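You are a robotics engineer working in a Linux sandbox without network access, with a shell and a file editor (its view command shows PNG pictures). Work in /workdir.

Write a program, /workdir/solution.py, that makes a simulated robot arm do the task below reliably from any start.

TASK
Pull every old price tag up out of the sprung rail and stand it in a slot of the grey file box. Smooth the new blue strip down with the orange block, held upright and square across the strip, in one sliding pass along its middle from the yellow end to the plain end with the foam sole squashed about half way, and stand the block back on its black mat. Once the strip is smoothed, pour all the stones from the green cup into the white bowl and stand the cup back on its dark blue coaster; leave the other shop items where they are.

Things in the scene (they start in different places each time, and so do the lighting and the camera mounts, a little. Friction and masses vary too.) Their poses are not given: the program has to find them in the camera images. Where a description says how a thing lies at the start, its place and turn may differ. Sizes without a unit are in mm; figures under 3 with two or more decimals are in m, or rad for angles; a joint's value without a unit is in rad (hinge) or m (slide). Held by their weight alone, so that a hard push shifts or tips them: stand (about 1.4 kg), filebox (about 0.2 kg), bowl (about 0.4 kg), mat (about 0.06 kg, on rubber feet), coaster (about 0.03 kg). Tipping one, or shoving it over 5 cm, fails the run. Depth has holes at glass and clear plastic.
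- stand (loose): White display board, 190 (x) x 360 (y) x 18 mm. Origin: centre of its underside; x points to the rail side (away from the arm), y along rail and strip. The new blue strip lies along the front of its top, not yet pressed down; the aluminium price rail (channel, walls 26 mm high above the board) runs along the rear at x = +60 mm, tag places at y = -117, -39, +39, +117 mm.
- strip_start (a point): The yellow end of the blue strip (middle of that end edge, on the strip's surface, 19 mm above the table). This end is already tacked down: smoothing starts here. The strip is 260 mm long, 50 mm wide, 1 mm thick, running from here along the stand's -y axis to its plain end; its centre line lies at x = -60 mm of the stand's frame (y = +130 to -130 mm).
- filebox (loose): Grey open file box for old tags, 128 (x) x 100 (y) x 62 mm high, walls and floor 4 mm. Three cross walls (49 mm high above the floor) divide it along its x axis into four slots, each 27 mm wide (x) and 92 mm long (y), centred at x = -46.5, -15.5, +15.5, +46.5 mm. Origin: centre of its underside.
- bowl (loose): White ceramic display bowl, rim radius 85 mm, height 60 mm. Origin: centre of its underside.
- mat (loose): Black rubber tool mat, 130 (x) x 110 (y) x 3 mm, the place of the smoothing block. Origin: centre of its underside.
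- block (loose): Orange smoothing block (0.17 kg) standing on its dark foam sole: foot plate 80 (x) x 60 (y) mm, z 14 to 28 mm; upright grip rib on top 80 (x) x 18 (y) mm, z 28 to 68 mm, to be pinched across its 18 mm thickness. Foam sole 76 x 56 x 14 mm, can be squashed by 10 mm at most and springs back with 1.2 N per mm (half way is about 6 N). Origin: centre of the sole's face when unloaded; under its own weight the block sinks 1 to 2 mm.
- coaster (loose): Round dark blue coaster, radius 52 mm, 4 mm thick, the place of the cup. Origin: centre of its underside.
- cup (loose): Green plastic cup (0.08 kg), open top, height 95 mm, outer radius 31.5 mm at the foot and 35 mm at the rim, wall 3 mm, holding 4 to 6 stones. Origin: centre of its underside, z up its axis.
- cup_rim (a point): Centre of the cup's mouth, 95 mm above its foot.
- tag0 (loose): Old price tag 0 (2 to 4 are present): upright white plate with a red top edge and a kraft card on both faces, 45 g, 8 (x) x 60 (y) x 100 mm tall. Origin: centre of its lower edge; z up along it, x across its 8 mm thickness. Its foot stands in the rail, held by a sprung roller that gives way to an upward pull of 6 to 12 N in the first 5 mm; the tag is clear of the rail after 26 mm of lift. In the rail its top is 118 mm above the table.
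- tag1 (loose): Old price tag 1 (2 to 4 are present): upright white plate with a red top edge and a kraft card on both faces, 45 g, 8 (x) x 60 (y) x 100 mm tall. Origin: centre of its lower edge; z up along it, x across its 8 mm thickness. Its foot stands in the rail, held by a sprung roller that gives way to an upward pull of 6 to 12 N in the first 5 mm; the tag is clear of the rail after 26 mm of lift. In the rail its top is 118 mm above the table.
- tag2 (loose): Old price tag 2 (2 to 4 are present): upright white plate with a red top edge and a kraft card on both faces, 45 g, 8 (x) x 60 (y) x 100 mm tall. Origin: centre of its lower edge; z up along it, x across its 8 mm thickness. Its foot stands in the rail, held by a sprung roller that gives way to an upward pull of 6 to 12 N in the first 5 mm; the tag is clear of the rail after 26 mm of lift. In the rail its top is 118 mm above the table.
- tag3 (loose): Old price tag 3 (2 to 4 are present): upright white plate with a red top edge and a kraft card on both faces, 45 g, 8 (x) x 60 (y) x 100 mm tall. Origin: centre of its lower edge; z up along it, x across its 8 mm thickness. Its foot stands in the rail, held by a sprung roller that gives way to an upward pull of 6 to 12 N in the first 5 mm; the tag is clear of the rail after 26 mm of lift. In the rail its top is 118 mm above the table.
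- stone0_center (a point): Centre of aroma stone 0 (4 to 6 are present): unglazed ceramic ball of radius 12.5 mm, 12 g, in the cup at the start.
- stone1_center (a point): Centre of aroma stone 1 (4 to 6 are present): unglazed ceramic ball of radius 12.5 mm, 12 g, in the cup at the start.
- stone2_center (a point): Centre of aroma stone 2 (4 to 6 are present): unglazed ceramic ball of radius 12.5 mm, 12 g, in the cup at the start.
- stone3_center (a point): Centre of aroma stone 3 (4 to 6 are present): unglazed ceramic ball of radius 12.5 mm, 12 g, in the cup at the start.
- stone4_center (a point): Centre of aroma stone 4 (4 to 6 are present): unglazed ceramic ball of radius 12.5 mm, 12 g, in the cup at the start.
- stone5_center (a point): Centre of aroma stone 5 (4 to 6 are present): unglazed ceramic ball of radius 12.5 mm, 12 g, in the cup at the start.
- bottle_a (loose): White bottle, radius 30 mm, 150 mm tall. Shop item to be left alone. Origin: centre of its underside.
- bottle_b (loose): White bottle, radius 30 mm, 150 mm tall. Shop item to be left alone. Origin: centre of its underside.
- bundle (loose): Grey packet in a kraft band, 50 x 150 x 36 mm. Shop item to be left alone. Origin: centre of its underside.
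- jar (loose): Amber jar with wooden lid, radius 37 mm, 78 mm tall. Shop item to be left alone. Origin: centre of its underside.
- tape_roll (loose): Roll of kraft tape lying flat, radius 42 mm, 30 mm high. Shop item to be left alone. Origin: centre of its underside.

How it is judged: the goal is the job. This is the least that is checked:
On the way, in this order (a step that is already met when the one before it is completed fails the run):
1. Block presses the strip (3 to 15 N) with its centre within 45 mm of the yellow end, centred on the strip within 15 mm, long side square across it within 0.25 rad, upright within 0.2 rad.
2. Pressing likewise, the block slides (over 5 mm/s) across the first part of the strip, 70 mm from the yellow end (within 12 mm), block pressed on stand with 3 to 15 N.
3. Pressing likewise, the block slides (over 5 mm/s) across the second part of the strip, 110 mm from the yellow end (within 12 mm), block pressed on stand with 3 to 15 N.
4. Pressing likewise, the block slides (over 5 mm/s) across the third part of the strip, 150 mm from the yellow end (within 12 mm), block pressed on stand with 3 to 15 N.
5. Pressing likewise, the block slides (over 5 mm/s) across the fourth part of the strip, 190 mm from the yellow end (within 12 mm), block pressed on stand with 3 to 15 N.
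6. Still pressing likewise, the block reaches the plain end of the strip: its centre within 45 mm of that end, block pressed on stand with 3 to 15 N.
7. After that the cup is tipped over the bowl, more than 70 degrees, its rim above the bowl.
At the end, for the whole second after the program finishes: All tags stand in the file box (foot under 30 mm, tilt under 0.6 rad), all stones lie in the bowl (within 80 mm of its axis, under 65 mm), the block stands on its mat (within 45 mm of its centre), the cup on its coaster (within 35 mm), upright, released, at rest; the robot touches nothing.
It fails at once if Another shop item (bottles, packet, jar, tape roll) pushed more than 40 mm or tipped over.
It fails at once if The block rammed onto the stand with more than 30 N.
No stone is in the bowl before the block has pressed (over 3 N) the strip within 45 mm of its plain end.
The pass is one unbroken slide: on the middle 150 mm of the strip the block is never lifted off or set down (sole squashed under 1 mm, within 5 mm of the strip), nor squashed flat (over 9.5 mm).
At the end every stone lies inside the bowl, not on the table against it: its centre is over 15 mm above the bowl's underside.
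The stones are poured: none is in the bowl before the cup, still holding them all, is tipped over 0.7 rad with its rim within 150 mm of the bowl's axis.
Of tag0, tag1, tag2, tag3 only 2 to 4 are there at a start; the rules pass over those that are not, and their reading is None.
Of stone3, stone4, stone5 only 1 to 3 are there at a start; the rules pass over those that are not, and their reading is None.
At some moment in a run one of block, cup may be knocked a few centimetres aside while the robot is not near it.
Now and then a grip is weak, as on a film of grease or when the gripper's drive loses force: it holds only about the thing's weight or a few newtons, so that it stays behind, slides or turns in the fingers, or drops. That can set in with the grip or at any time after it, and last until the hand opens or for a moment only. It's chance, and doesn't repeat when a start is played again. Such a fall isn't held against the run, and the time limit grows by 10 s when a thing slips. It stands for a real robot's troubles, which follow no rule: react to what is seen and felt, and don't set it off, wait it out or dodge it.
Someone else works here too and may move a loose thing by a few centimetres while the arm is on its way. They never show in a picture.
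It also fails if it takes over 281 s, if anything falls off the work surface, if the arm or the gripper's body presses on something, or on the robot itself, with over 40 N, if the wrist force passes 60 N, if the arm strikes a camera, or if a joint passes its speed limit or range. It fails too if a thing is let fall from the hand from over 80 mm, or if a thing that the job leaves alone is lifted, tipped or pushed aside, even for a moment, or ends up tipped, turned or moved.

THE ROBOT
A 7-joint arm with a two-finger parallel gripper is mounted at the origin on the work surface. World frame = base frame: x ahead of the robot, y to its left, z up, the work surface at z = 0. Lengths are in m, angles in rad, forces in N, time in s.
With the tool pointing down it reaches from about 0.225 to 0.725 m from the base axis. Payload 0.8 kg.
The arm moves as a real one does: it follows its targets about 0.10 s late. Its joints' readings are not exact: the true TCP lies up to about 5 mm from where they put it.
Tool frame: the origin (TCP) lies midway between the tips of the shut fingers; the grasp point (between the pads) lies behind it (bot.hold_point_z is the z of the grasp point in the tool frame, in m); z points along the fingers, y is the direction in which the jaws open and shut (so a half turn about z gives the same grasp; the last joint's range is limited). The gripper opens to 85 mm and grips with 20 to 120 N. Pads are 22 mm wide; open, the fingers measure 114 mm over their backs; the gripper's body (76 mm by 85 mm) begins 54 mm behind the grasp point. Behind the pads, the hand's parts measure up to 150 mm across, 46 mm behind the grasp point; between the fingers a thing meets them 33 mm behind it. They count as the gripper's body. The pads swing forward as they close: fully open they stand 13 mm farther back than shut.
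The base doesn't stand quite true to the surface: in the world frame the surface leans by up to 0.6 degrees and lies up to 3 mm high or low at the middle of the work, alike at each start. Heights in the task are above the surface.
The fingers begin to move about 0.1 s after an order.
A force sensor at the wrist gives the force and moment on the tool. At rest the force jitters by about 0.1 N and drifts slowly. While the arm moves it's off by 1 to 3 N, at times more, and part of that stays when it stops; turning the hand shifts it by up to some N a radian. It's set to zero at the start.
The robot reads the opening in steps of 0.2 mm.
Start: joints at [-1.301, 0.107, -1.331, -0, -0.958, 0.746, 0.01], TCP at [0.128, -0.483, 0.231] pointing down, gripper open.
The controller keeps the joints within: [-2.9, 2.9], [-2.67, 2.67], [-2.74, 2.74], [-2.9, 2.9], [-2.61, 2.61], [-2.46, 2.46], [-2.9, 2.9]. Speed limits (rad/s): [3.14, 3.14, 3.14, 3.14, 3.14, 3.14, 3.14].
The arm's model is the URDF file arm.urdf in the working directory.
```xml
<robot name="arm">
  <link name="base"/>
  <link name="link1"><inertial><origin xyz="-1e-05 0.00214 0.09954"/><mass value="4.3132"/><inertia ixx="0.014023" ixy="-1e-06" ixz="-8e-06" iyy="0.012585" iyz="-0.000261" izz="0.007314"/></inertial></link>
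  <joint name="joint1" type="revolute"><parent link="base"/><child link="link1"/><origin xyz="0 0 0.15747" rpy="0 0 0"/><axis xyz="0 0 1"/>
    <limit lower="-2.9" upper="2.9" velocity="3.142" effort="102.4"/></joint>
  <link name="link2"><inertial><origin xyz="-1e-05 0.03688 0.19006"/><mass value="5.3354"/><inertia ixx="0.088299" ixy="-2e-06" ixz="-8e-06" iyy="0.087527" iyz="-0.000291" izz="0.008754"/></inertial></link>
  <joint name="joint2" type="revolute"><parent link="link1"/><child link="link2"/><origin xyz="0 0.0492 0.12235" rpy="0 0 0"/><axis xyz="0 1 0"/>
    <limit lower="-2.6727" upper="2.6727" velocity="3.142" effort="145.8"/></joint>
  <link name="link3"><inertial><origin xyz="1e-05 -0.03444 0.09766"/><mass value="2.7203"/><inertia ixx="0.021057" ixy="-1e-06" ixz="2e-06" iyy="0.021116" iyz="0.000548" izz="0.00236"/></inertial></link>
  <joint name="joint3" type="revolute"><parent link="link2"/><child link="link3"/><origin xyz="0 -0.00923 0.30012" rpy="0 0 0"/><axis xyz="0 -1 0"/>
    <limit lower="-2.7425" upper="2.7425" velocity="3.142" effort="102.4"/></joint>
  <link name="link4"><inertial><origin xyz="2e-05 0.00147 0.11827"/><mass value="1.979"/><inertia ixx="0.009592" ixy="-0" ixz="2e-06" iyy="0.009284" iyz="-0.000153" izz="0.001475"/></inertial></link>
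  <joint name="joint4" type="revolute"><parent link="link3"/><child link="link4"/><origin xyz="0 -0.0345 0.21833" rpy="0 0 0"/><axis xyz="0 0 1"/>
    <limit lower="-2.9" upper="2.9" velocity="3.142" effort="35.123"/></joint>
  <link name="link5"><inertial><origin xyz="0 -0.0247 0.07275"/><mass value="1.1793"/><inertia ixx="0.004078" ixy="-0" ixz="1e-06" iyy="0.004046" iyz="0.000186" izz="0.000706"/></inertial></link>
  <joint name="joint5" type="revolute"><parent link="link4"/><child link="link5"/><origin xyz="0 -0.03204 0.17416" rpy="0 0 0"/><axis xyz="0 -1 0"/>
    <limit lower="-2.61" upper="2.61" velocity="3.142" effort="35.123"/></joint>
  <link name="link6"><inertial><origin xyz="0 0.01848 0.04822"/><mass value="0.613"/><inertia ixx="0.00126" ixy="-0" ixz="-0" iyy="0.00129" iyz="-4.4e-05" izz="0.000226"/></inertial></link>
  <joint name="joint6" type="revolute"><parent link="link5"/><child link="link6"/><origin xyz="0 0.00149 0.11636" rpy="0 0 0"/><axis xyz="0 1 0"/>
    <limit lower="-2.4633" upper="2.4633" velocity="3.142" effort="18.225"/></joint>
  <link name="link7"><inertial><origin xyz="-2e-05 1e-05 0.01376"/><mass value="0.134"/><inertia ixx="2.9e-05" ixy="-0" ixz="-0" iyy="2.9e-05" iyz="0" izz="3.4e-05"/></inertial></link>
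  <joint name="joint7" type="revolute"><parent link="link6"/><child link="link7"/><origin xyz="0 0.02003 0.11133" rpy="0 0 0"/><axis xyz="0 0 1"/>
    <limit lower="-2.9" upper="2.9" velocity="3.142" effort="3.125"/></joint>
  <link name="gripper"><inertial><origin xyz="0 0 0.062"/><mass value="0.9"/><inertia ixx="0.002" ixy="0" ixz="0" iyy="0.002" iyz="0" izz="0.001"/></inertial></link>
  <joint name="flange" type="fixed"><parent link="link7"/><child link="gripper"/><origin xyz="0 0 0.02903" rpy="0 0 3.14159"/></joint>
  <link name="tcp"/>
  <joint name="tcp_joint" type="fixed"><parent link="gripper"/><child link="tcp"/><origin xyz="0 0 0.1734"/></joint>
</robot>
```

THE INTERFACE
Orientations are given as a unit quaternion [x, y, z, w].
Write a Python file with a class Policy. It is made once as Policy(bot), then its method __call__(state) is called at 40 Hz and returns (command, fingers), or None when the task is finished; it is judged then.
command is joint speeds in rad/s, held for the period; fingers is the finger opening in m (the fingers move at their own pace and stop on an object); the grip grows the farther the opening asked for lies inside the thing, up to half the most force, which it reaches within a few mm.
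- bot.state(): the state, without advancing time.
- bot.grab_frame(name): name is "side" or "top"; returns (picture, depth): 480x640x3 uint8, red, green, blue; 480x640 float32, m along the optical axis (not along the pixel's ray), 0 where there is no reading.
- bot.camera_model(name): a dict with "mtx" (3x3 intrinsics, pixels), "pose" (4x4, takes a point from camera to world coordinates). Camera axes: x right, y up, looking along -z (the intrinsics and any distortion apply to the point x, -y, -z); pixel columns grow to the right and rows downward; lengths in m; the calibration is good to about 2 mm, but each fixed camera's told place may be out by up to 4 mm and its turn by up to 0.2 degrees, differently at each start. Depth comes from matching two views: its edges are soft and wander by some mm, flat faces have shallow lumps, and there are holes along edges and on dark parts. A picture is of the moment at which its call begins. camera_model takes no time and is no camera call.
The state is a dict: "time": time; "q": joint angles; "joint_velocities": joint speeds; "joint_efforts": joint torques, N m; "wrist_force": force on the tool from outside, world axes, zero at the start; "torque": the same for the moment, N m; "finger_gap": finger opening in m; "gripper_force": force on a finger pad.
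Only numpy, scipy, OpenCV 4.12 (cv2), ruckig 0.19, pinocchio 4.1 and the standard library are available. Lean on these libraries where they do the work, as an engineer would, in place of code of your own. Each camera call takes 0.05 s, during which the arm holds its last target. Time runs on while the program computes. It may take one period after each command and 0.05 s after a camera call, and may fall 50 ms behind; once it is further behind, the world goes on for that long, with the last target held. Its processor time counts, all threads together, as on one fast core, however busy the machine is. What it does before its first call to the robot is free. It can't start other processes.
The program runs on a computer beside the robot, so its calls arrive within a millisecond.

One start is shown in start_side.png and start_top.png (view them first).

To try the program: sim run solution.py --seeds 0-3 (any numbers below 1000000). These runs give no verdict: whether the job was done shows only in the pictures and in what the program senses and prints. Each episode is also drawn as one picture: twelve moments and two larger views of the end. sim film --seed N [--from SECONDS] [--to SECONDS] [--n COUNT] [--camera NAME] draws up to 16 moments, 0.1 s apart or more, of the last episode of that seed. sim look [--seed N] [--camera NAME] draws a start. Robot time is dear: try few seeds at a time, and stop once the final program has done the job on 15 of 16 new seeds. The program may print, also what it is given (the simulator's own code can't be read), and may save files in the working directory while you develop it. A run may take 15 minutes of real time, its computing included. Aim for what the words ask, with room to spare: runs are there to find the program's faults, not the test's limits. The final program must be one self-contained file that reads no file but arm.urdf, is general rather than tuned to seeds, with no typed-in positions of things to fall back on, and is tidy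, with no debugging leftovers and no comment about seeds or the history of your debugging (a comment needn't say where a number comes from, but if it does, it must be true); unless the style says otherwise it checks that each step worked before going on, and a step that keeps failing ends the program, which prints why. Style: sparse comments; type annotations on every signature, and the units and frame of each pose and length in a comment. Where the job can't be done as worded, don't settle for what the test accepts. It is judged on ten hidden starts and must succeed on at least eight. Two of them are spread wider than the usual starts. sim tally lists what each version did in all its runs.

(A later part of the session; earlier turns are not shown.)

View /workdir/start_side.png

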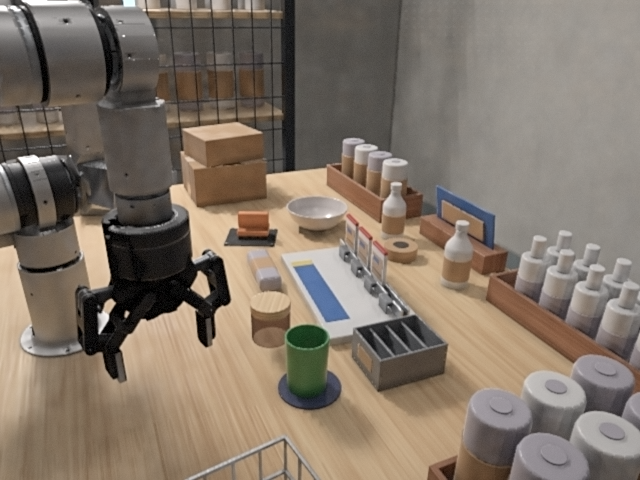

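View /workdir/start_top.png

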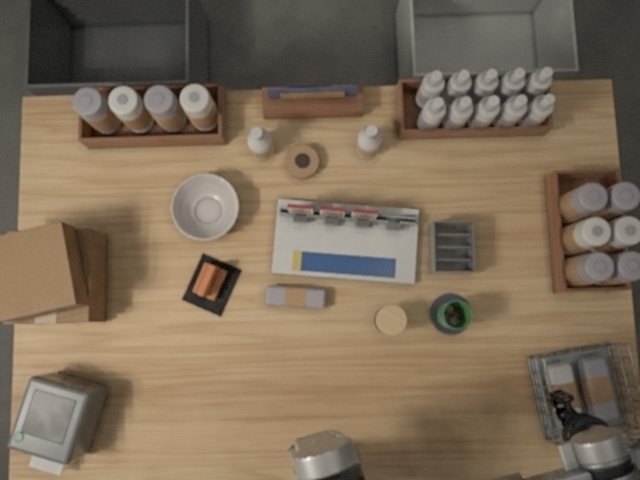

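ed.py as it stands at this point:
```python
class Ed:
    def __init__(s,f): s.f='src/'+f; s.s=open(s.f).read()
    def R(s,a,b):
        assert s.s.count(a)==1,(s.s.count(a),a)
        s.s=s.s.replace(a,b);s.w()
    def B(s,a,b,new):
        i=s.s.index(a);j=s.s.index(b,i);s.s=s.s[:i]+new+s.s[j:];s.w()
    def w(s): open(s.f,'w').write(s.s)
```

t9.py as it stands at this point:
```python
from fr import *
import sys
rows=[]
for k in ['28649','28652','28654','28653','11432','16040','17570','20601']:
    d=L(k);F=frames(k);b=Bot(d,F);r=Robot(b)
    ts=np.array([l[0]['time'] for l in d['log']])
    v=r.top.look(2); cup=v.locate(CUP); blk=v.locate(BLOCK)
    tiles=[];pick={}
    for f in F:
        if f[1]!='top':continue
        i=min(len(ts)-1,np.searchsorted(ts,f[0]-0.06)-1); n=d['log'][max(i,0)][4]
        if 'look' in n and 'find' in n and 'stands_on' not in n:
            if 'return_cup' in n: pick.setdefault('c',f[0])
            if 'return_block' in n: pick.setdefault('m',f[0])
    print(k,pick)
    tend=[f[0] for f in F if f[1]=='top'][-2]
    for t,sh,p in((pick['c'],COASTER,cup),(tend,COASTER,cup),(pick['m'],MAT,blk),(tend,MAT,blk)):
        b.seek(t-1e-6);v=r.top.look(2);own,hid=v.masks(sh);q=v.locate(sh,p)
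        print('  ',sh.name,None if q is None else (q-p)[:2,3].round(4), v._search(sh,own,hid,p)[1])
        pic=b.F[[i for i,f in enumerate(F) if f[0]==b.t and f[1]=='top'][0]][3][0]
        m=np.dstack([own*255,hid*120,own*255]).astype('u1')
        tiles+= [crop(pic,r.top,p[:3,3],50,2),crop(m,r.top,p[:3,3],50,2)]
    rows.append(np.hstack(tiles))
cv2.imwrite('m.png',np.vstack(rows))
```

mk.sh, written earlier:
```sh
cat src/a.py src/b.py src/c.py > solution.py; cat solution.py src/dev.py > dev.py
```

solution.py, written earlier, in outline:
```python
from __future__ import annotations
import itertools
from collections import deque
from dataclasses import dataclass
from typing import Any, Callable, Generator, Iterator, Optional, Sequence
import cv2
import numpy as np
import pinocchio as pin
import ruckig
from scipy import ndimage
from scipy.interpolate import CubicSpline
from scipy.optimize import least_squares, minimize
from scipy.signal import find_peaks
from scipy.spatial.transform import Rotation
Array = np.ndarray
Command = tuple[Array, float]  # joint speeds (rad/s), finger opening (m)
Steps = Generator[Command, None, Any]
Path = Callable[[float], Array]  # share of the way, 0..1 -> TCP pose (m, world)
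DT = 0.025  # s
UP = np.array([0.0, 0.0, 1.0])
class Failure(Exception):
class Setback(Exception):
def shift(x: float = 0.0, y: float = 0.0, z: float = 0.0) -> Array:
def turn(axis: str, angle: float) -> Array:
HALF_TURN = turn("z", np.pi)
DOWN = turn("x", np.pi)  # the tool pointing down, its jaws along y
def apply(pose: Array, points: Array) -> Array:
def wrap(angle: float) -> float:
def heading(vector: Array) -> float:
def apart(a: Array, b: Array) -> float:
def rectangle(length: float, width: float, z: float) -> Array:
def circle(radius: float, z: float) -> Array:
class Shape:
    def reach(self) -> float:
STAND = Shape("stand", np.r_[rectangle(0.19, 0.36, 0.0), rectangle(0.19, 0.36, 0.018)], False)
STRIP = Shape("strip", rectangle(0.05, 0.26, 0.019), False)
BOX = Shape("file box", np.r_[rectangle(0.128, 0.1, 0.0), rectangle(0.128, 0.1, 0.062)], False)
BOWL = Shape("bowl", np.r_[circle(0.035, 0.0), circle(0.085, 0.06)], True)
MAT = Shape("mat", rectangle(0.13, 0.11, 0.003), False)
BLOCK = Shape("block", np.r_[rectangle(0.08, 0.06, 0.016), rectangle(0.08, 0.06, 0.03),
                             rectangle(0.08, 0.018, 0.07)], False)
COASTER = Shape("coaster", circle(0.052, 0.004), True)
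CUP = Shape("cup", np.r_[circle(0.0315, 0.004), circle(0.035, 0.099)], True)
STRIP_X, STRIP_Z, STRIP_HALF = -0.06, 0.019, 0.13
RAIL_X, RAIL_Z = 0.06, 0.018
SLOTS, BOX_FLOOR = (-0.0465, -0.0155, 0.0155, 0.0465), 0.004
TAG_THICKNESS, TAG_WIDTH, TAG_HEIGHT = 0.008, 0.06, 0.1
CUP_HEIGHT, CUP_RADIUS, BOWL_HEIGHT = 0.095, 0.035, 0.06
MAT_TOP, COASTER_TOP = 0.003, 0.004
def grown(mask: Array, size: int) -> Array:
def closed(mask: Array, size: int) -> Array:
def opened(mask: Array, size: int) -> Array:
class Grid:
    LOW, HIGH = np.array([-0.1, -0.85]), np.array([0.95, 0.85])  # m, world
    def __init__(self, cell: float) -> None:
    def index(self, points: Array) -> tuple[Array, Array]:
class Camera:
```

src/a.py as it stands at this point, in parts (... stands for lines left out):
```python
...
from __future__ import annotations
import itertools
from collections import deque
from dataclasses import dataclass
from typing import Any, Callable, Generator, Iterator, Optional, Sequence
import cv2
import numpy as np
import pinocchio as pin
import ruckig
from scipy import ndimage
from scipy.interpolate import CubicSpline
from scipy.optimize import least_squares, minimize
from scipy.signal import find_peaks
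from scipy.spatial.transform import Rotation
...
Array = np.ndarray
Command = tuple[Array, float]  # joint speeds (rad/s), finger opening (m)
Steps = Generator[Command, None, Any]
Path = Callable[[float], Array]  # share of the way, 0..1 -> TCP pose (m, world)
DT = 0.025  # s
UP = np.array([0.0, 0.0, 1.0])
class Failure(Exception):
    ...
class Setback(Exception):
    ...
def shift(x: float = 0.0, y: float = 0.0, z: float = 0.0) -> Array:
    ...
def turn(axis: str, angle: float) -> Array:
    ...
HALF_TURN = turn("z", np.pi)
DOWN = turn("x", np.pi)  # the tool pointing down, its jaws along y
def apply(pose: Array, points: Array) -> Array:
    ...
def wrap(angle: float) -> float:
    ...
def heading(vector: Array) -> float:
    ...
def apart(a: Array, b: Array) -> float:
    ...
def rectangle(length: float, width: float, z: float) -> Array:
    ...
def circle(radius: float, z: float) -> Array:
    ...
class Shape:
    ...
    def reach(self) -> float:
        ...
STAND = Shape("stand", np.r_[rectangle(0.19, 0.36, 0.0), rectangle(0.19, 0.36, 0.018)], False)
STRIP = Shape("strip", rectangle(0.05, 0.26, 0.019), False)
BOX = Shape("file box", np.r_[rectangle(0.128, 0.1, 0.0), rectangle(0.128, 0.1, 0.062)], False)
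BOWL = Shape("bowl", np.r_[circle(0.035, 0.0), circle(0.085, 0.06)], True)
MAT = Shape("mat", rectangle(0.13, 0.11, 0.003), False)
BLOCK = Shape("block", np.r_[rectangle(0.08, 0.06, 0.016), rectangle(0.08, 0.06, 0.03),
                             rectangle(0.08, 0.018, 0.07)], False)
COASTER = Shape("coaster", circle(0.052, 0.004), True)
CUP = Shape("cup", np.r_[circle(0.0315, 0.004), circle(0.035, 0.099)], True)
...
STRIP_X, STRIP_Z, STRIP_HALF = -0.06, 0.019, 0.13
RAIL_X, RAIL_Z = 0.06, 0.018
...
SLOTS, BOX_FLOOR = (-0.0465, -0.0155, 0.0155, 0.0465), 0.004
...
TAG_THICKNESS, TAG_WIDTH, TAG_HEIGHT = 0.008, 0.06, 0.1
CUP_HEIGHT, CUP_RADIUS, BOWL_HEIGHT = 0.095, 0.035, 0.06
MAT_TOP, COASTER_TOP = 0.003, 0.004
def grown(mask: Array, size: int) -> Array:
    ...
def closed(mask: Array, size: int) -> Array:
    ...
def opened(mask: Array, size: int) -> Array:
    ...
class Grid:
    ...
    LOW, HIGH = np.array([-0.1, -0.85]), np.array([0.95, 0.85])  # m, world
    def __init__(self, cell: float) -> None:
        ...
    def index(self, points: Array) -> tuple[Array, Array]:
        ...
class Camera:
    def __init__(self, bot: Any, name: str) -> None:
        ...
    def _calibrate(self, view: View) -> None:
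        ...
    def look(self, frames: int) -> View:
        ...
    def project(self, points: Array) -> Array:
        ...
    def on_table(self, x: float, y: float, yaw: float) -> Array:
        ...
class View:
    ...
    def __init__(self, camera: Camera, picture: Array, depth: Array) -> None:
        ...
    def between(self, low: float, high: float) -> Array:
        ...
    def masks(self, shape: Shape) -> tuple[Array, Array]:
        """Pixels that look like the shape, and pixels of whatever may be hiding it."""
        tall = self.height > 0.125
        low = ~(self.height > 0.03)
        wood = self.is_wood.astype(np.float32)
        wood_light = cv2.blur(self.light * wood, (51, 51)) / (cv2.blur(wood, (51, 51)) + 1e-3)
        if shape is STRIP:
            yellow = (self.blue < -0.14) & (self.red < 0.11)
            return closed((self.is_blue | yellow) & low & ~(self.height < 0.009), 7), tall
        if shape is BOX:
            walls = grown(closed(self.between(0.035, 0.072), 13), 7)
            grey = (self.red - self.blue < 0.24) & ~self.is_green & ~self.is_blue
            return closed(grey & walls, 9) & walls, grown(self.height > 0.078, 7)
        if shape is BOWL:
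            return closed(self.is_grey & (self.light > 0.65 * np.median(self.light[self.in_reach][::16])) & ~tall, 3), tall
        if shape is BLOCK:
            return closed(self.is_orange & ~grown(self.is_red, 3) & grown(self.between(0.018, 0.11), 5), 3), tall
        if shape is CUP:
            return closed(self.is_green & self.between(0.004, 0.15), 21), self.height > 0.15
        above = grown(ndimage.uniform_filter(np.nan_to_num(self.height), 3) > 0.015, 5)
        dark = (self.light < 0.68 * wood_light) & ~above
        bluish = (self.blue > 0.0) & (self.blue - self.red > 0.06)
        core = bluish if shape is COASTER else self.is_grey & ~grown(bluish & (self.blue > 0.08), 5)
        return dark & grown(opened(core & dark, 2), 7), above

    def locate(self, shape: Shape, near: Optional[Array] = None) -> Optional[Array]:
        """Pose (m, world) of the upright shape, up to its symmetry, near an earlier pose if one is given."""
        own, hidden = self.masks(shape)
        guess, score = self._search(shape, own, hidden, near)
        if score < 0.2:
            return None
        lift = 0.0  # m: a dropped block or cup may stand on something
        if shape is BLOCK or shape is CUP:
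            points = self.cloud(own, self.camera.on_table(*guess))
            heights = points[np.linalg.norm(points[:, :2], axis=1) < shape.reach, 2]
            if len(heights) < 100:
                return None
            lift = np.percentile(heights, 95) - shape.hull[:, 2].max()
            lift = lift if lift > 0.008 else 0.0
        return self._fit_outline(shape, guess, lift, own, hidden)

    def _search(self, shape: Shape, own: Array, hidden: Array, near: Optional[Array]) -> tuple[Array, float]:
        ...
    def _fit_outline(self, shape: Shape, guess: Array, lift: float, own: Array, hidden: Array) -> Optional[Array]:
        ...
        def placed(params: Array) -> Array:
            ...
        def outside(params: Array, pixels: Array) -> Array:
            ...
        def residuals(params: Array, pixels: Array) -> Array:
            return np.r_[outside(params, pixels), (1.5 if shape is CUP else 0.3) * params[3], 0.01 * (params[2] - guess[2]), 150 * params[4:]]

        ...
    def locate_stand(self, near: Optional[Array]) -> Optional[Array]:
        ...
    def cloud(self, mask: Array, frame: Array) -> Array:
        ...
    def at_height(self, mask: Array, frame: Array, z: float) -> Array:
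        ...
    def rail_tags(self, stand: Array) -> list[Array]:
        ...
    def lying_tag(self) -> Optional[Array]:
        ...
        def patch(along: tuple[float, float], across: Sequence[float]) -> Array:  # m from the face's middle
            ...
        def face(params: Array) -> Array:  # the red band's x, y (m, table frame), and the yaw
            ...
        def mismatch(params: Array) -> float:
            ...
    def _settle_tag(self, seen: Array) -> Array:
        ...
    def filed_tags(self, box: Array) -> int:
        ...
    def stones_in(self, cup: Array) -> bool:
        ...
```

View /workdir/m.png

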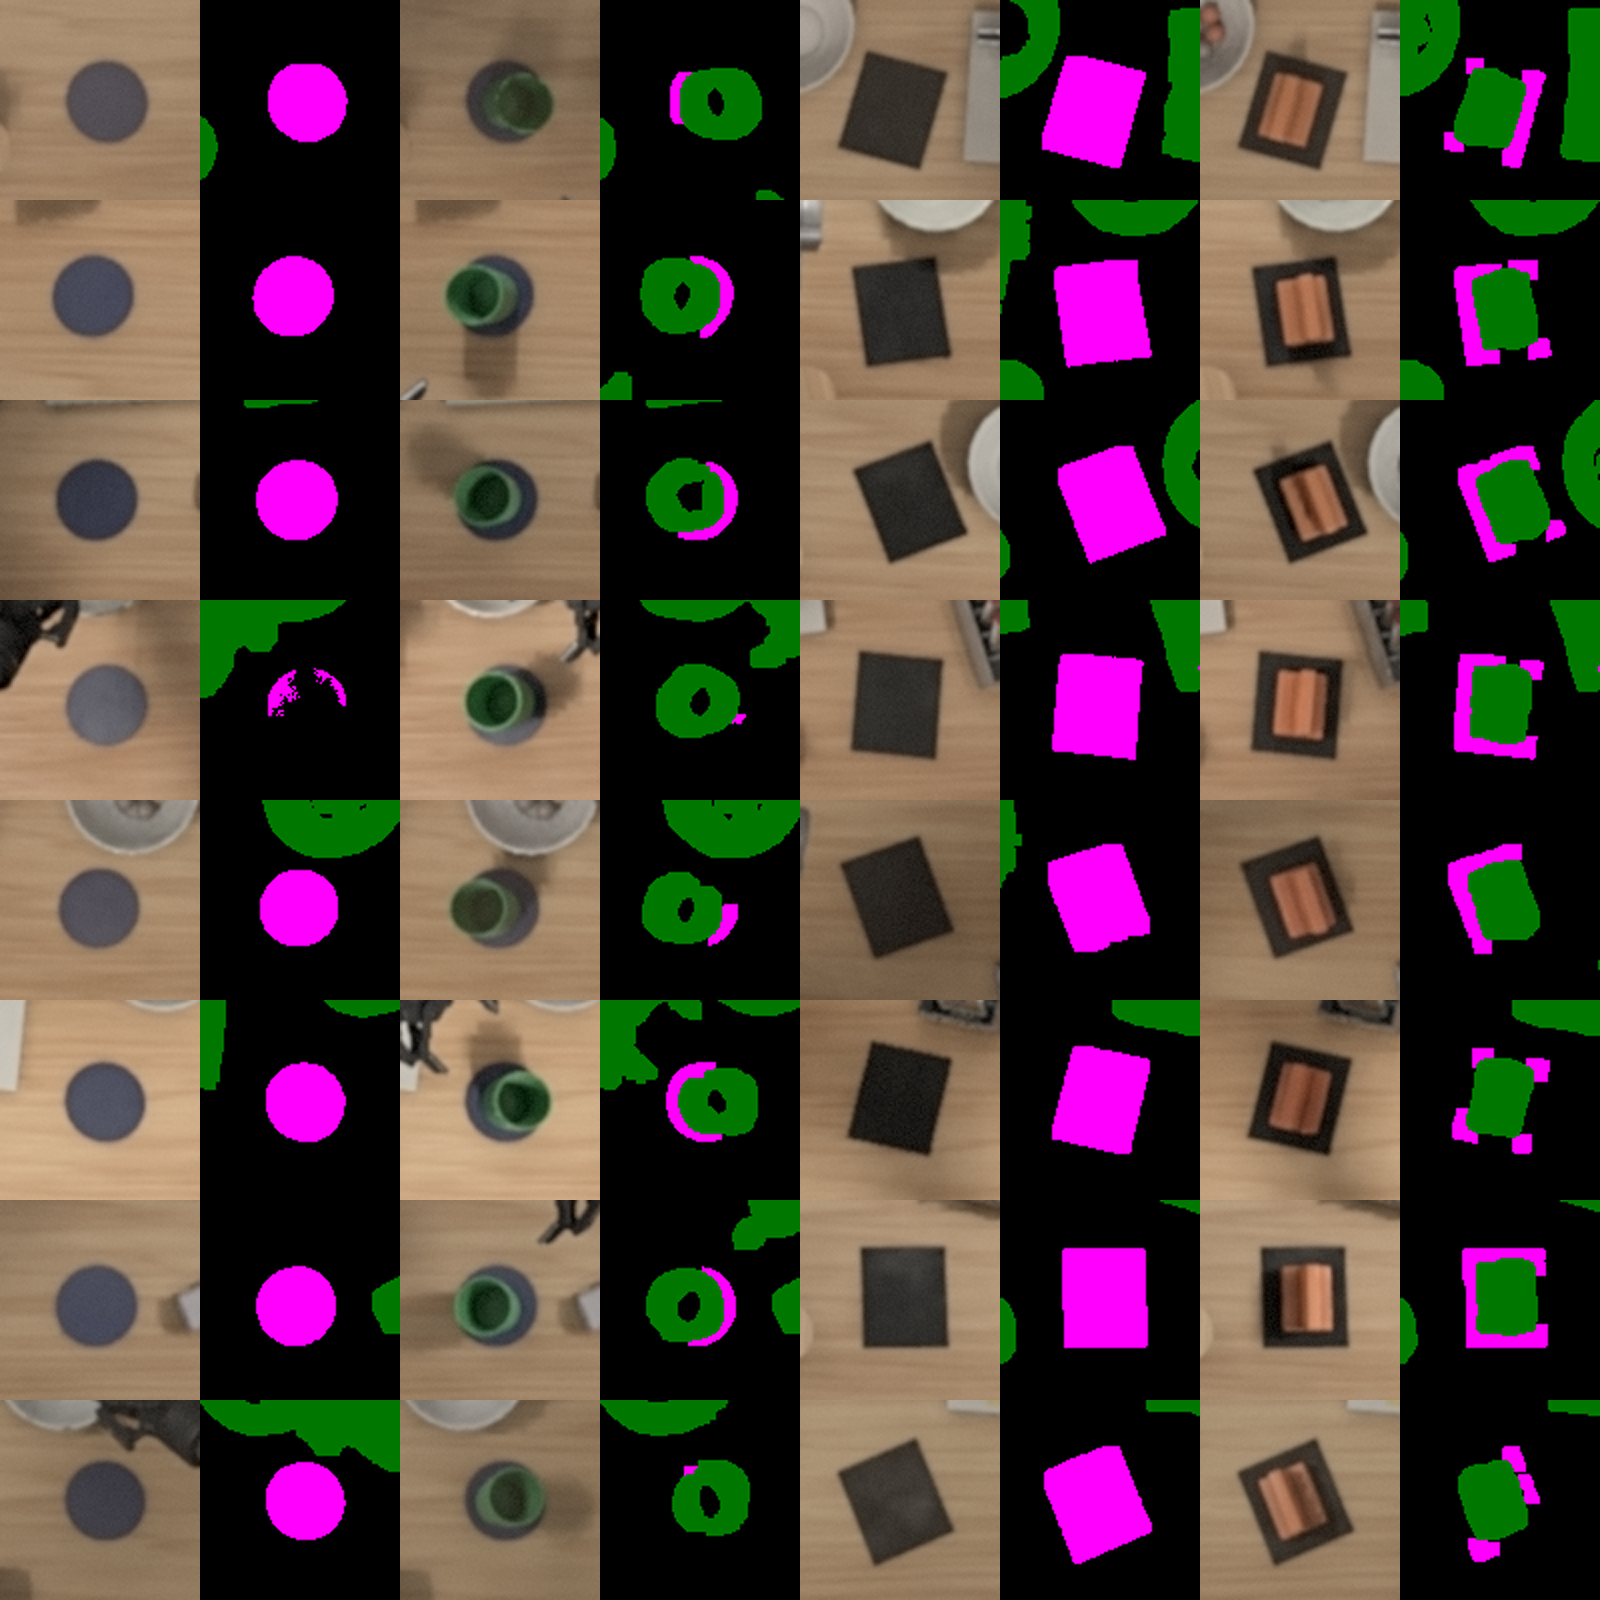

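```bash
cd /workdir && python3 - <<'E'
from ed import Ed
a=Ed('a.py')
a.B("        above = grown(ndimage.uniform_filter","    def locate(self, shape",'''        above = grown(ndimage.uniform_filter(np.nan_to_num(self.height), 3) > 0.015, 5)
        wood = self.is_wood.astype(np.float32)
        shade = self.light * (cv2.blur(wood, (51, 51)) + 1e-3) / (cv2.blur(self.light * wood, (51, 51)) + 1e-3)
        cool = (self.red - self.blue < 0.16) & (shade < 0.95) & ~self.is_green & ~above
        core = cool & (self.blue > self.red) if shape is COASTER else cool & (shade < 0.8)
        return (cool | (shade < 0.6) & ~above) & grown(opened(core, 2), 7), above

''')
a.R('''        wood = self.is_wood.astype(np.float32)
        wood_light = cv2.blur(self.light * wood, (51, 51)) / (cv2.blur(wood, (51, 51)) + 1e-3)
''','')
a.w()
s=open('t9.py').read()
s=s.replace("        pic=","""        if t!=tend:
            u,w=r.top.project(p[None,:3,3])[0].astype(int);sl=np.s_[w-10:w+10,u-10:u+10];print('       r-b',np.percentile((v.red-v.blue)[sl],[5,50,95]).round(2),'blue',np.median(v.blue[sl]).round(2),'wood',np.percentile((v.red-v.blue)[w-40:w+40,u-40:u+40][v.is_wood[w-40:w+40,u-40:u+40]],[5,50]).round(2))
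        pic=""")
open('t9.py','w').write(s)
E
sh mk.sh; sed -n '/above = grown/,/def locate/p' src/a.py; python3 t9.py
```

View /workdir/m.png

```text
        above = grown(ndimage.uniform_filter(np.nan_to_num(self.height), 3) > 0.015, 5)
        wood = self.is_wood.astype(np.float32)
        shade = self.light * (cv2.blur(wood, (51, 51)) + 1e-3) / (cv2.blur(self.light * wood, (51, 51)) + 1e-3)
        cool = (self.red - self.blue < 0.16) & (shade < 0.95) & ~self.is_green & ~above
        core = cool & (self.blue > self.red) if shape is COASTER else cool & (shade < 0.8)
        return (cool | (shade < 0.6) & ~above) & grown(opened(core, 2), 7), above

    def locate(self, shape: Shape, near: Optional[Array] = None) -> Optional[Array]:
28649 {'m': 120.2083, 'c': 152.65}
   coaster [ 0.0004 -0.0058] 0.8779116272926331
       r-b [-0.14 -0.14 -0.13] blue 0.14 wood [0.26 0.3 ]
   coaster [ 0.0003 -0.003 ] 0.37618035078048706
   mat [-0.0114  0.0096] 0.8342594504356384
       r-b [0.08 0.09 0.1 ] blue -0.04 wood [0.24 0.28]
   mat [-0.0127  0.0086] 0.30850669741630554
28652 {'m': 100.2417, 'c': 130.9833}
   coaster [0.0074 0.0099] 0.8715494275093079
       r-b [-0.31 -0.29 -0.28] blue 0.26 wood [0.31 0.37]
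   coaster [0.0069 0.0097] 0.4232017397880554
   mat [-0.0129  0.0024] 0.8447862863540649
       r-b [-0.01 -0.01 -0.  ] blue 0.02 wood [0.29 0.37]
   mat [-0.0136  0.0024] 0.4552985429763794
28654 {'m': 71.1333, 'c': 101.7667}
   coaster [0.0015 0.007 ] 0.897768497467041
       r-b [-0.36 -0.36 -0.35] blue 0.3 wood [0.28 0.32]
   coaster [0.001  0.0062] 0.4384461045265198
   mat [-0.0001 -0.0095] 0.8487097024917603
       r-b [-0.02 -0.01 -0.  ] blue 0.02 wood [0.25 0.31]
   mat [-0.0005 -0.0095] 0.47504886984825134
28653 {'m': 83.4833, 'c': 115.9833}
   coaster [-0.0041 -0.007 ] 0.8811659216880798
       r-b [-0.19 -0.19 -0.17] blue 0.15 wood [0.28 0.34]
   coaster [-0.0063 -0.0077] 0.37797245383262634
   mat [-0.0049  0.0054] 0.8441898226737976
       r-b [0.01 0.02 0.02] blue -0.01 wood [0.28 0.35]
   mat [-0.005   0.0053] 0.4834407866001129
11432 {'m': 97.5083, 'c': 127.5}
   coaster [-0.0075  0.0024] 0.8304533958435059
       r-b [-0.16 -0.15 -0.14] blue 0.16 wood [0.28 0.36]
   coaster [-0.0088 -0.0001] 0.3281850218772888
   mat [0.0072 0.0084] 0.7322161793708801
       r-b [0.13 0.15 0.17] blue -0.07 wood [0.32 0.38]
   mat None 0.22041906416416168
16040 {'m': 100.0667, 'c': 131.8417}
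   coaster [ 0.0004 -0.0028] 0.8685191869735718
       r-b [-0.28 -0.27 -0.26] blue 0.22 wood [0.29 0.34]
   coaster [ 0.0012 -0.0027] 0.47649216651916504
   mat [ 0.0042 -0.0001] 0.8299915790557861
       r-b [0.03 0.05 0.06] blue -0.03 wood [0.32 0.38]
   mat [ 0.0032 -0.0004] 0.3194611966609955
17570 {'m': 67.6583, 'c': 95.4083}
   coaster [-0.0056  0.0051] 0.9180536866188049
       r-b [-0.3  -0.29 -0.28] blue 0.24 wood [0.28 0.32]
   coaster [-0.0056  0.0045] 0.43559086322784424
   mat [ 0.0055 -0.0024] 0.8513580560684204
       r-b [-0.02 -0.01 -0.  ] blue 0.01 wood [0.25 0.31]
   mat [ 0.0057 -0.0029] 0.4598555862903595
20601 {'m': 84.125, 'c': 113.2917}
   coaster [ 0.0008 -0.0041] 0.8383740186691284
       r-b [-0.19 -0.18 -0.16] blue 0.17 wood [0.27 0.34]
   coaster [ 0.0008 -0.004 ] 0.36723968386650085
   mat [-0.0013  0.0057] 0.8155694007873535
       r-b [0.07 0.1  0.12] blue -0.05 wood [0.26 0.31]
   mat None 0.21643608808517456
```

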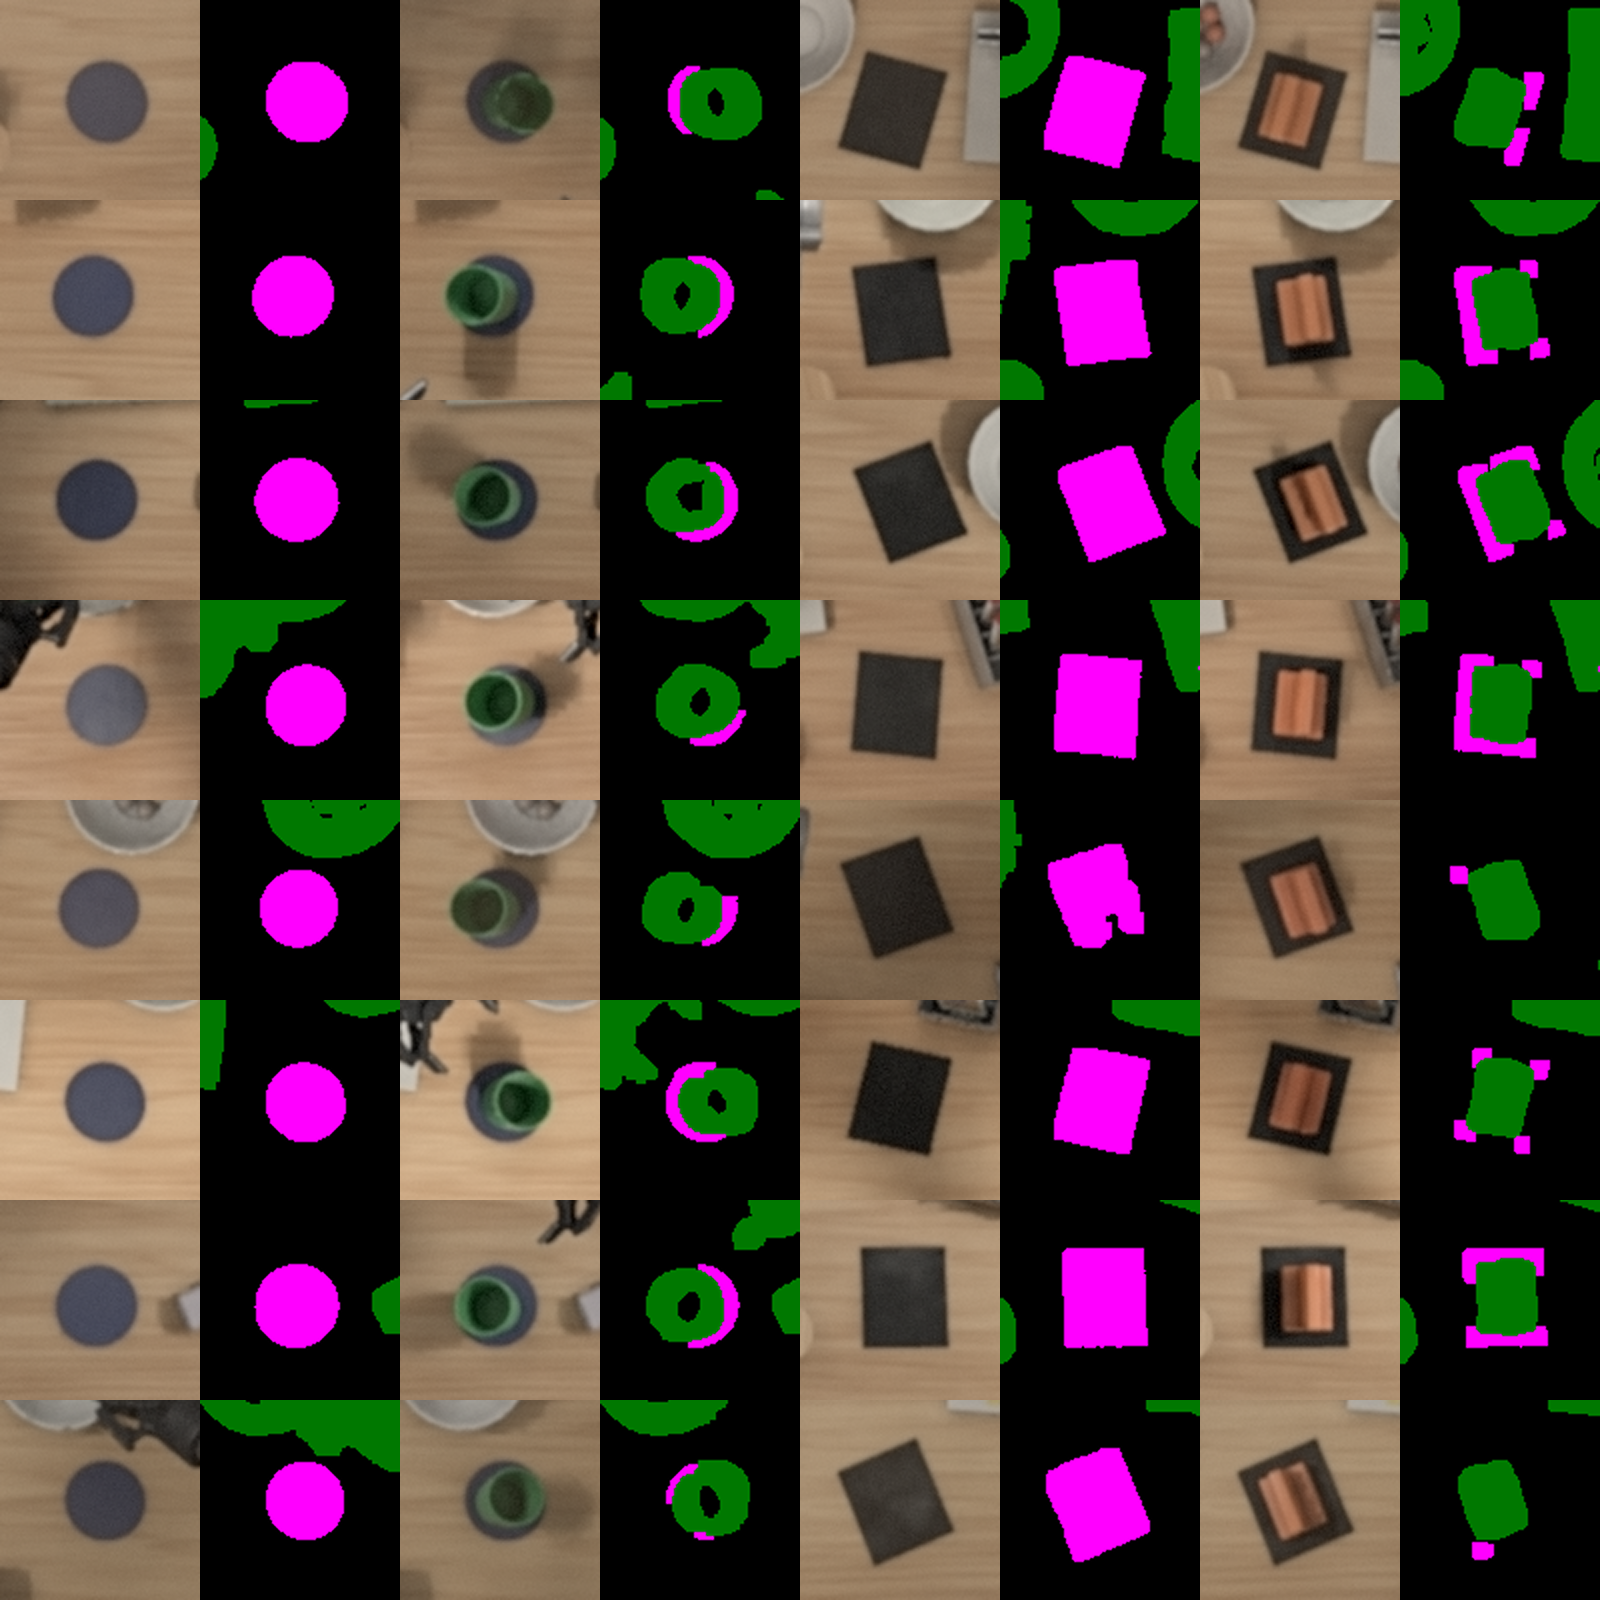

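```bash
cd /workdir && python3 - <<'E'
from ed import Ed
a=Ed('a.py')
a.B("        wood = self.is_wood.astype","    def locate(self, shape",'''        warmth = np.where(above, np.inf, self.red - self.blue)
        if shape is COASTER:
            return (warmth < 0.14) & ~self.is_green & grown(opened(warmth < -0.03, 2), 7), above
        wood = np.float32(self.is_wood)
        shade = self.light * cv2.blur(wood, (51, 51)) / (cv2.blur(self.light * wood, (51, 51)) + 1e-3)
        black = (warmth < np.where(shade < 0.45, 0.35, 0.24)) & (warmth > -0.12)
        return (shade < 0.68) & ~above & grown(opened(black & (shade < 0.72), 2), 7), above

''')
a.w()
E
sh mk.sh; python3 t9.py | grep -v r-b
cat plt.py | head -20
cat > t10.py <<'E'
from plt import *
from solution import *
import pickle
for i in range(24):
    r=Robot(Bot(i));v=r.top.look(2);c=v.locate(CUP);b=v.locate(BLOCK)
    o=[]
    for sh,p in((COASTER,c),(MAT,b)):
        q=v.locate(sh,p);own,hid=v.masks(sh);o+=[None if q is None else ((q-p)[:2,3]*1000).round(),round(v._search(sh,own,hid,p)[1],2)]
    print(i,*o)
E
python3 t10.py
```

View /workdir/m.png

```text
28649 {'m': 120.2083, 'c': 152.65}
   coaster [ 0.0003 -0.0058] 0.8549094796180725
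   coaster [ 0.0008 -0.0014] 0.3593461811542511
   mat [-0.011   0.0101] 0.8550682067871094
   mat [-0.011   0.0099] 0.5792549848556519
28652 {'m': 100.2417, 'c': 130.9833}
   coaster [0.0074 0.0098] 0.8548425436019897
   coaster [0.0079 0.0086] 0.4101513624191284
   mat [-0.0125  0.0027] 0.872631311416626
   mat [-0.0131  0.0026] 0.6044382452964783
28654 {'m': 71.1333, 'c': 101.7667}
   coaster [0.0011 0.0069] 0.8839659094810486
   coaster [0.001  0.0058] 0.4285464882850647
   mat [ 0.     -0.0096] 0.8763260841369629
   mat [ 0.0002 -0.0095] 0.5875529050827026
28653 {'m': 83.4833, 'c': 115.9833}
   coaster [-0.0043 -0.0071] 0.8680042624473572
   coaster [-0.0108 -0.0092] 0.3751160502433777
   mat [-0.0045  0.0057] 0.8662188053131104
   mat [-0.0047  0.0055] 0.5794344544410706
11432 {'m': 97.5083, 'c': 127.5}
   coaster [-0.0075  0.0025] 0.8146512508392334
   coaster [-0.01   -0.0004] 0.3208058178424835
   mat [0.007  0.0082] 0.8952218294143677
   mat [0.007  0.0081] 0.5443693995475769
16040 {'m': 100.0667, 'c': 131.8417}
   coaster [ 0.0002 -0.0026] 0.8447816371917725
   coaster [-0.0003 -0.0018] 0.42242056131362915
   mat [0.0051 0.0009] 0.8601586222648621
   mat [0.0052 0.0008] 0.565703272819519
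17570 {'m': 67.6583, 'c': 95.4083}
   coaster [-0.0057  0.0051] 0.9023689031600952
   coaster [-0.0057  0.0042] 0.433457612991333
   mat [ 0.0048 -0.0023] 0.8767267465591431
   mat [ 0.0048 -0.0029] 0.5912275314331055
20601 {'m': 84.125, 'c': 113.2917}
   coaster [ 0.0009 -0.0041] 0.8179027438163757
   coaster None 0.32196512818336487
   mat [-0.0001  0.0068] 0.8784905076026917
   mat [-0.0002  0.0069] 0.6032552123069763
from solution import *
import time,pickle,sys
np.set_printoptions(precision=2,suppress=True,linewidth=200)
class Bot:
    def __init__(s,d): s.d=d;s.k=0
    def state(s): return s.d['state']
    def camera_model(s,n): return s.d[n+'_m']
    def grab_frame(s,n): s.k+=1; return s.d[n][s.k%3]
def drain(g):
    try:
        while True: next(g)
    except StopIteration as e: return e.value
if __name__=='__main__':
  for i in range(13,24):
    r=Robot(Bot(pickle.load(open(f'data/t{i}.pk','rb'))));j=Job(r);v=drain(r.look())
    for s in(STAND,BOX,BOWL,BLOCK,CUP): j.spot(v,s)
    k=j.known
    g=k['block']@shift(z=.12)@DOWN;drain(r.travel(r.easiest([g,g@HALF_TURN])))
    t=time.time();g,h=j.plan_cup_grasp(k['cup']);t=time.time()-t
    drain(r.travel(g@BACK_OFF,.02));drain(r.line(g));qg=r.q;fl=j.floors(k['cup']);cg=j.clearance(fl,[r.q])
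Traceback (most recent call last):
  File "/workdir/t10.py", line 5, in <module>
    r=Robot(Bot(i));v=r.top.look(2);c=v.locate(CUP);b=v.locate(BLOCK)
  File "/workdir/solution.py", line 682, in __init__
    self.state = bot.state()
                 ~~~~~~~~~^^
  File "/workdir/plt.py", line 6, in state
    def state(s): return s.d['state']
                         ~~~^^^^^^^^^
TypeError: 'int' object is not subscriptable
```

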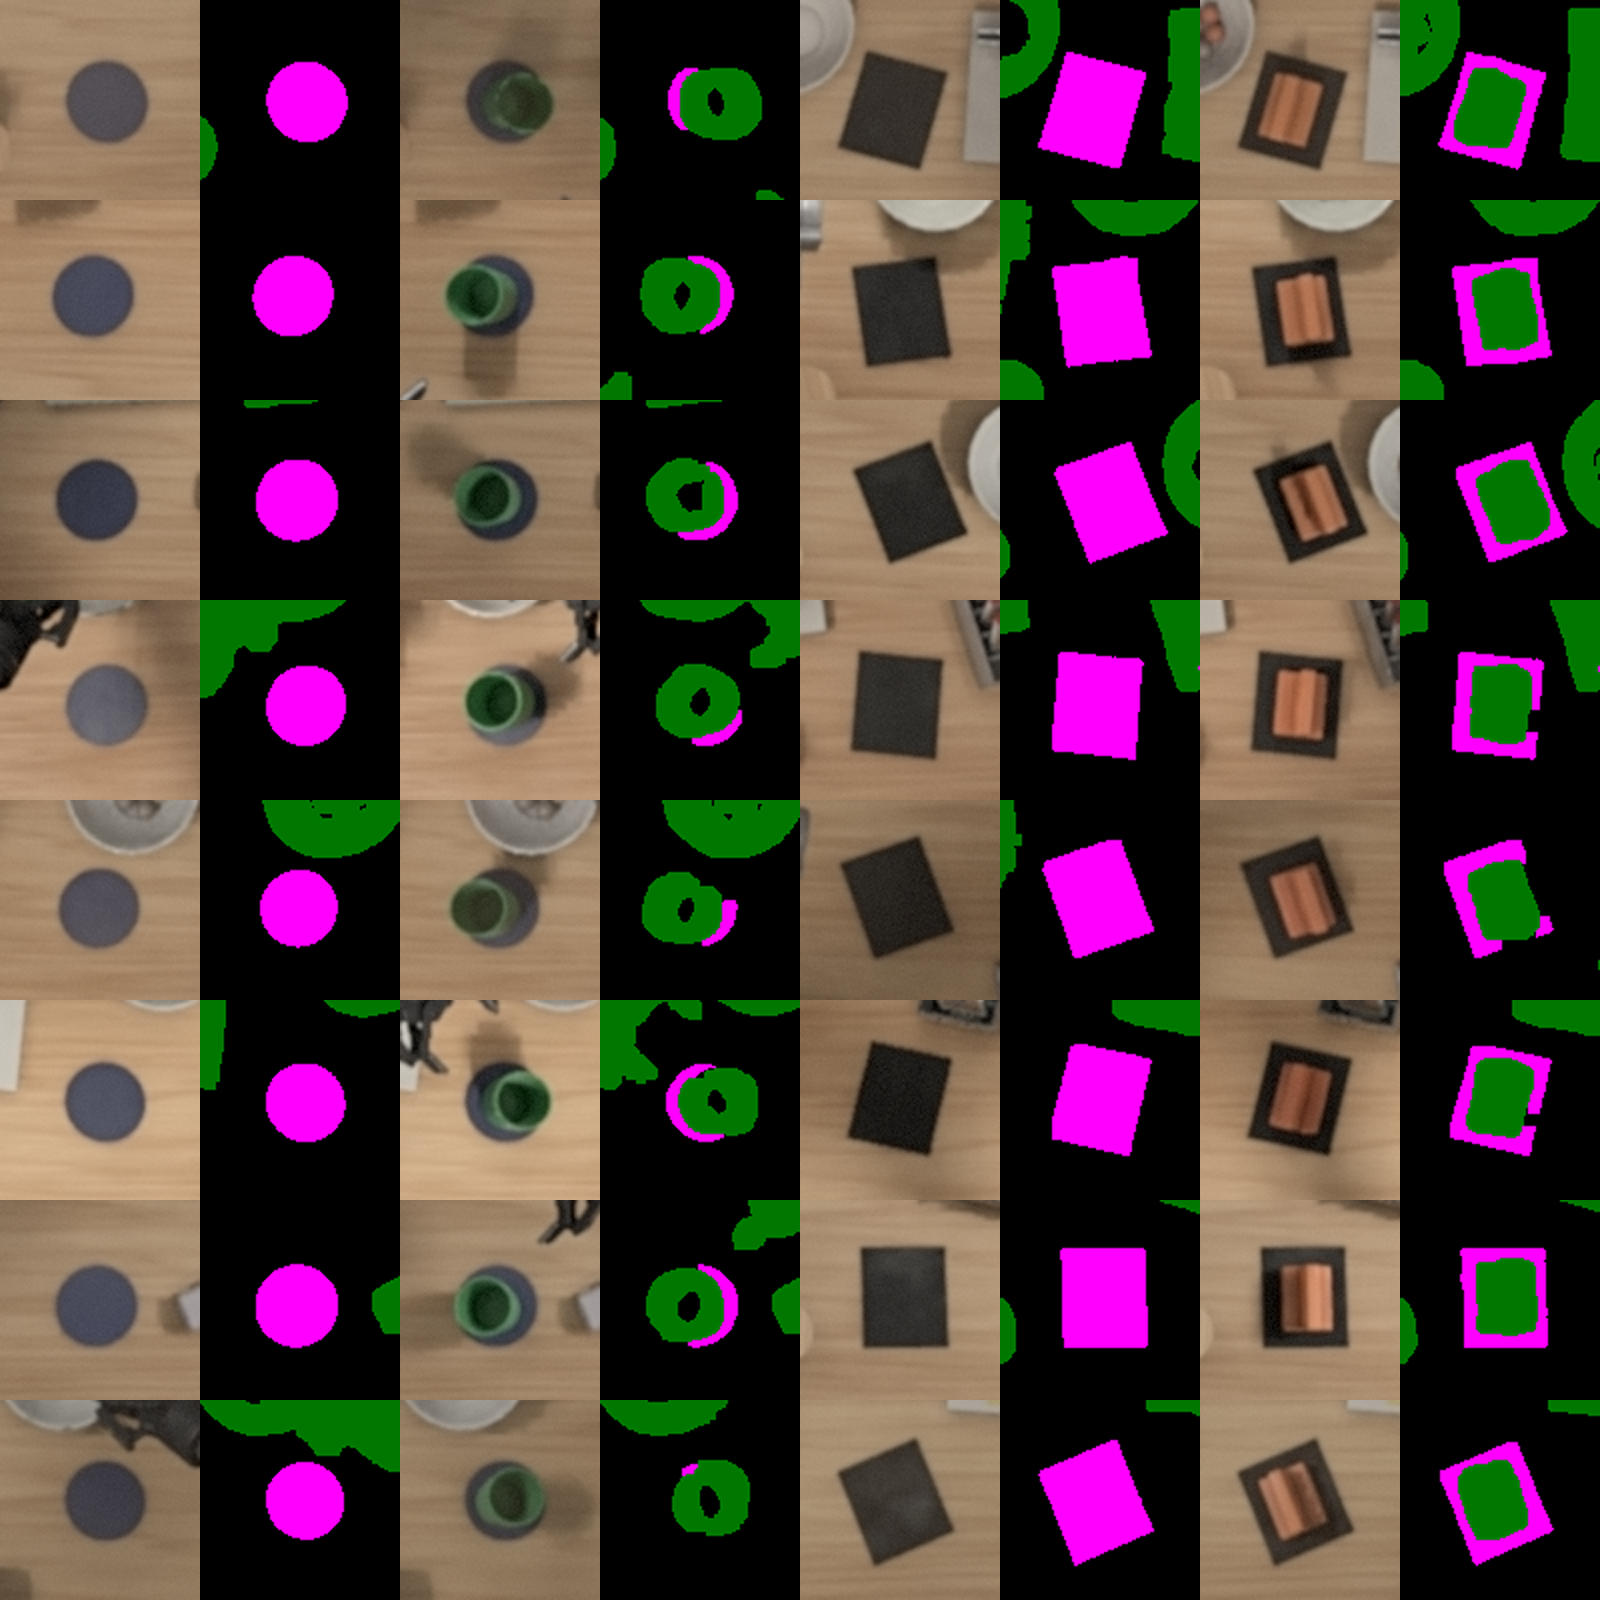

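```bash
cd /workdir && python3 - <<'E'
from ed import Ed
a=Ed('a.py')
a.R('''            return np.r_[outside(params, pixels), (1.5 if shape is CUP else 0.3) * params[3], 0.01 * (params[2] - guess[2]), 150 * params[4:]]
''','''            swelling = (1.5 if shape is CUP or shape is COASTER else 0.3) * params[3]
            return np.r_[outside(params, pixels), swelling, 0.01 * (params[2] - guess[2]), 150 * params[4:]]
''')
a.R("opened(warmth < -0.03, 2), 7)","opened(warmth < 0.0, 2), 7)")
a.w()
E
sh mk.sh; python3 t9.py | grep coaster; sed -i "s/Bot(i)/Bot(pickle.load(open(f'data\/t{i}.pk','rb')))/" t10.py; python3 t10.py
```

```text
   coaster [ 0.0003 -0.0058] 0.856986403465271
   coaster [ 0.0006 -0.0028] 0.36770492792129517
   coaster [0.0074 0.0098] 0.8548425436019897
   coaster [0.0079 0.0087] 0.41048112511634827
   coaster [0.0011 0.0069] 0.8839658498764038
   coaster [0.001 0.006] 0.4302033483982086
   coaster [-0.0043 -0.0071] 0.8680042028427124
   coaster [-0.0096 -0.0084] 0.3775896430015564
   coaster [-0.0075  0.0025] 0.8146513104438782
   coaster [-0.0101 -0.0006] 0.3294432461261749
   coaster [ 0.0002 -0.0026] 0.8447816371917725
   coaster [-0.0003 -0.0018] 0.422943651676178
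   coaster [-0.0057  0.0051] 0.90236896276474
   coaster [-0.0057  0.0042] 0.4334575831890106
   coaster [ 0.0009 -0.0041] 0.8179029226303101
   coaster [ 0.0009 -0.0044] 0.36373695731163025
0 [-3. -2.] 0.44 [ 1. 12.] 0.63
1 [-3.  4.] 0.45 [ 7. -0.] 0.58
2 [-6. -6.] 0.47 [ 6. -3.] 0.58
3 [ 5. -4.] 0.46 [21. -5.] 0.53
4 [ 4. -1.] 0.47 [-5. -4.] 0.59
5 [ 0. -3.] 0.38 [-11.  10.] 0.58
6 [ 6. -1.] 0.47 [ 9. -0.] 0.57
7 [8. 9.] 0.43 [-12.   6.] 0.56
8 [2. 9.] 0.36 [ -0. -10.] 0.55
9 [-5. -8.] 0.47 [-5.  6.] 0.57
10 [ 0. -2.] 0.44 [6. 1.] 0.54
11 [-9.  2.] 0.4 [6. 9.] 0.57
12 [-7.  4.] 0.45 [ 6. -3.] 0.58
13 [ 1. -4.] 0.41 [-1.  7.] 0.58
14 [ 2. -5.] 0.43 [5. 0.] 0.62
15 [-2. -9.] 0.38 [-10.   4.] 0.45
16 [2. 5.] 0.39 [  6. -10.] 0.5
17 [-2. -7.] 0.38 [1. 1.] 0.58
18 [ 7. -4.] 0.38 [-11.  -4.] 0.62
19 [-1. -5.] 0.45 [12. 12.] 0.58
20 [6. 0.] 0.44 [7. 5.] 0.43
21 [10.  3.] 0.45 [ 2. -3.] 0.53
22 [-5. -5.] 0.48 [13. -6.] 0.55
23 [1. 1.] 0.46 [-9.  2.] 0.58
```

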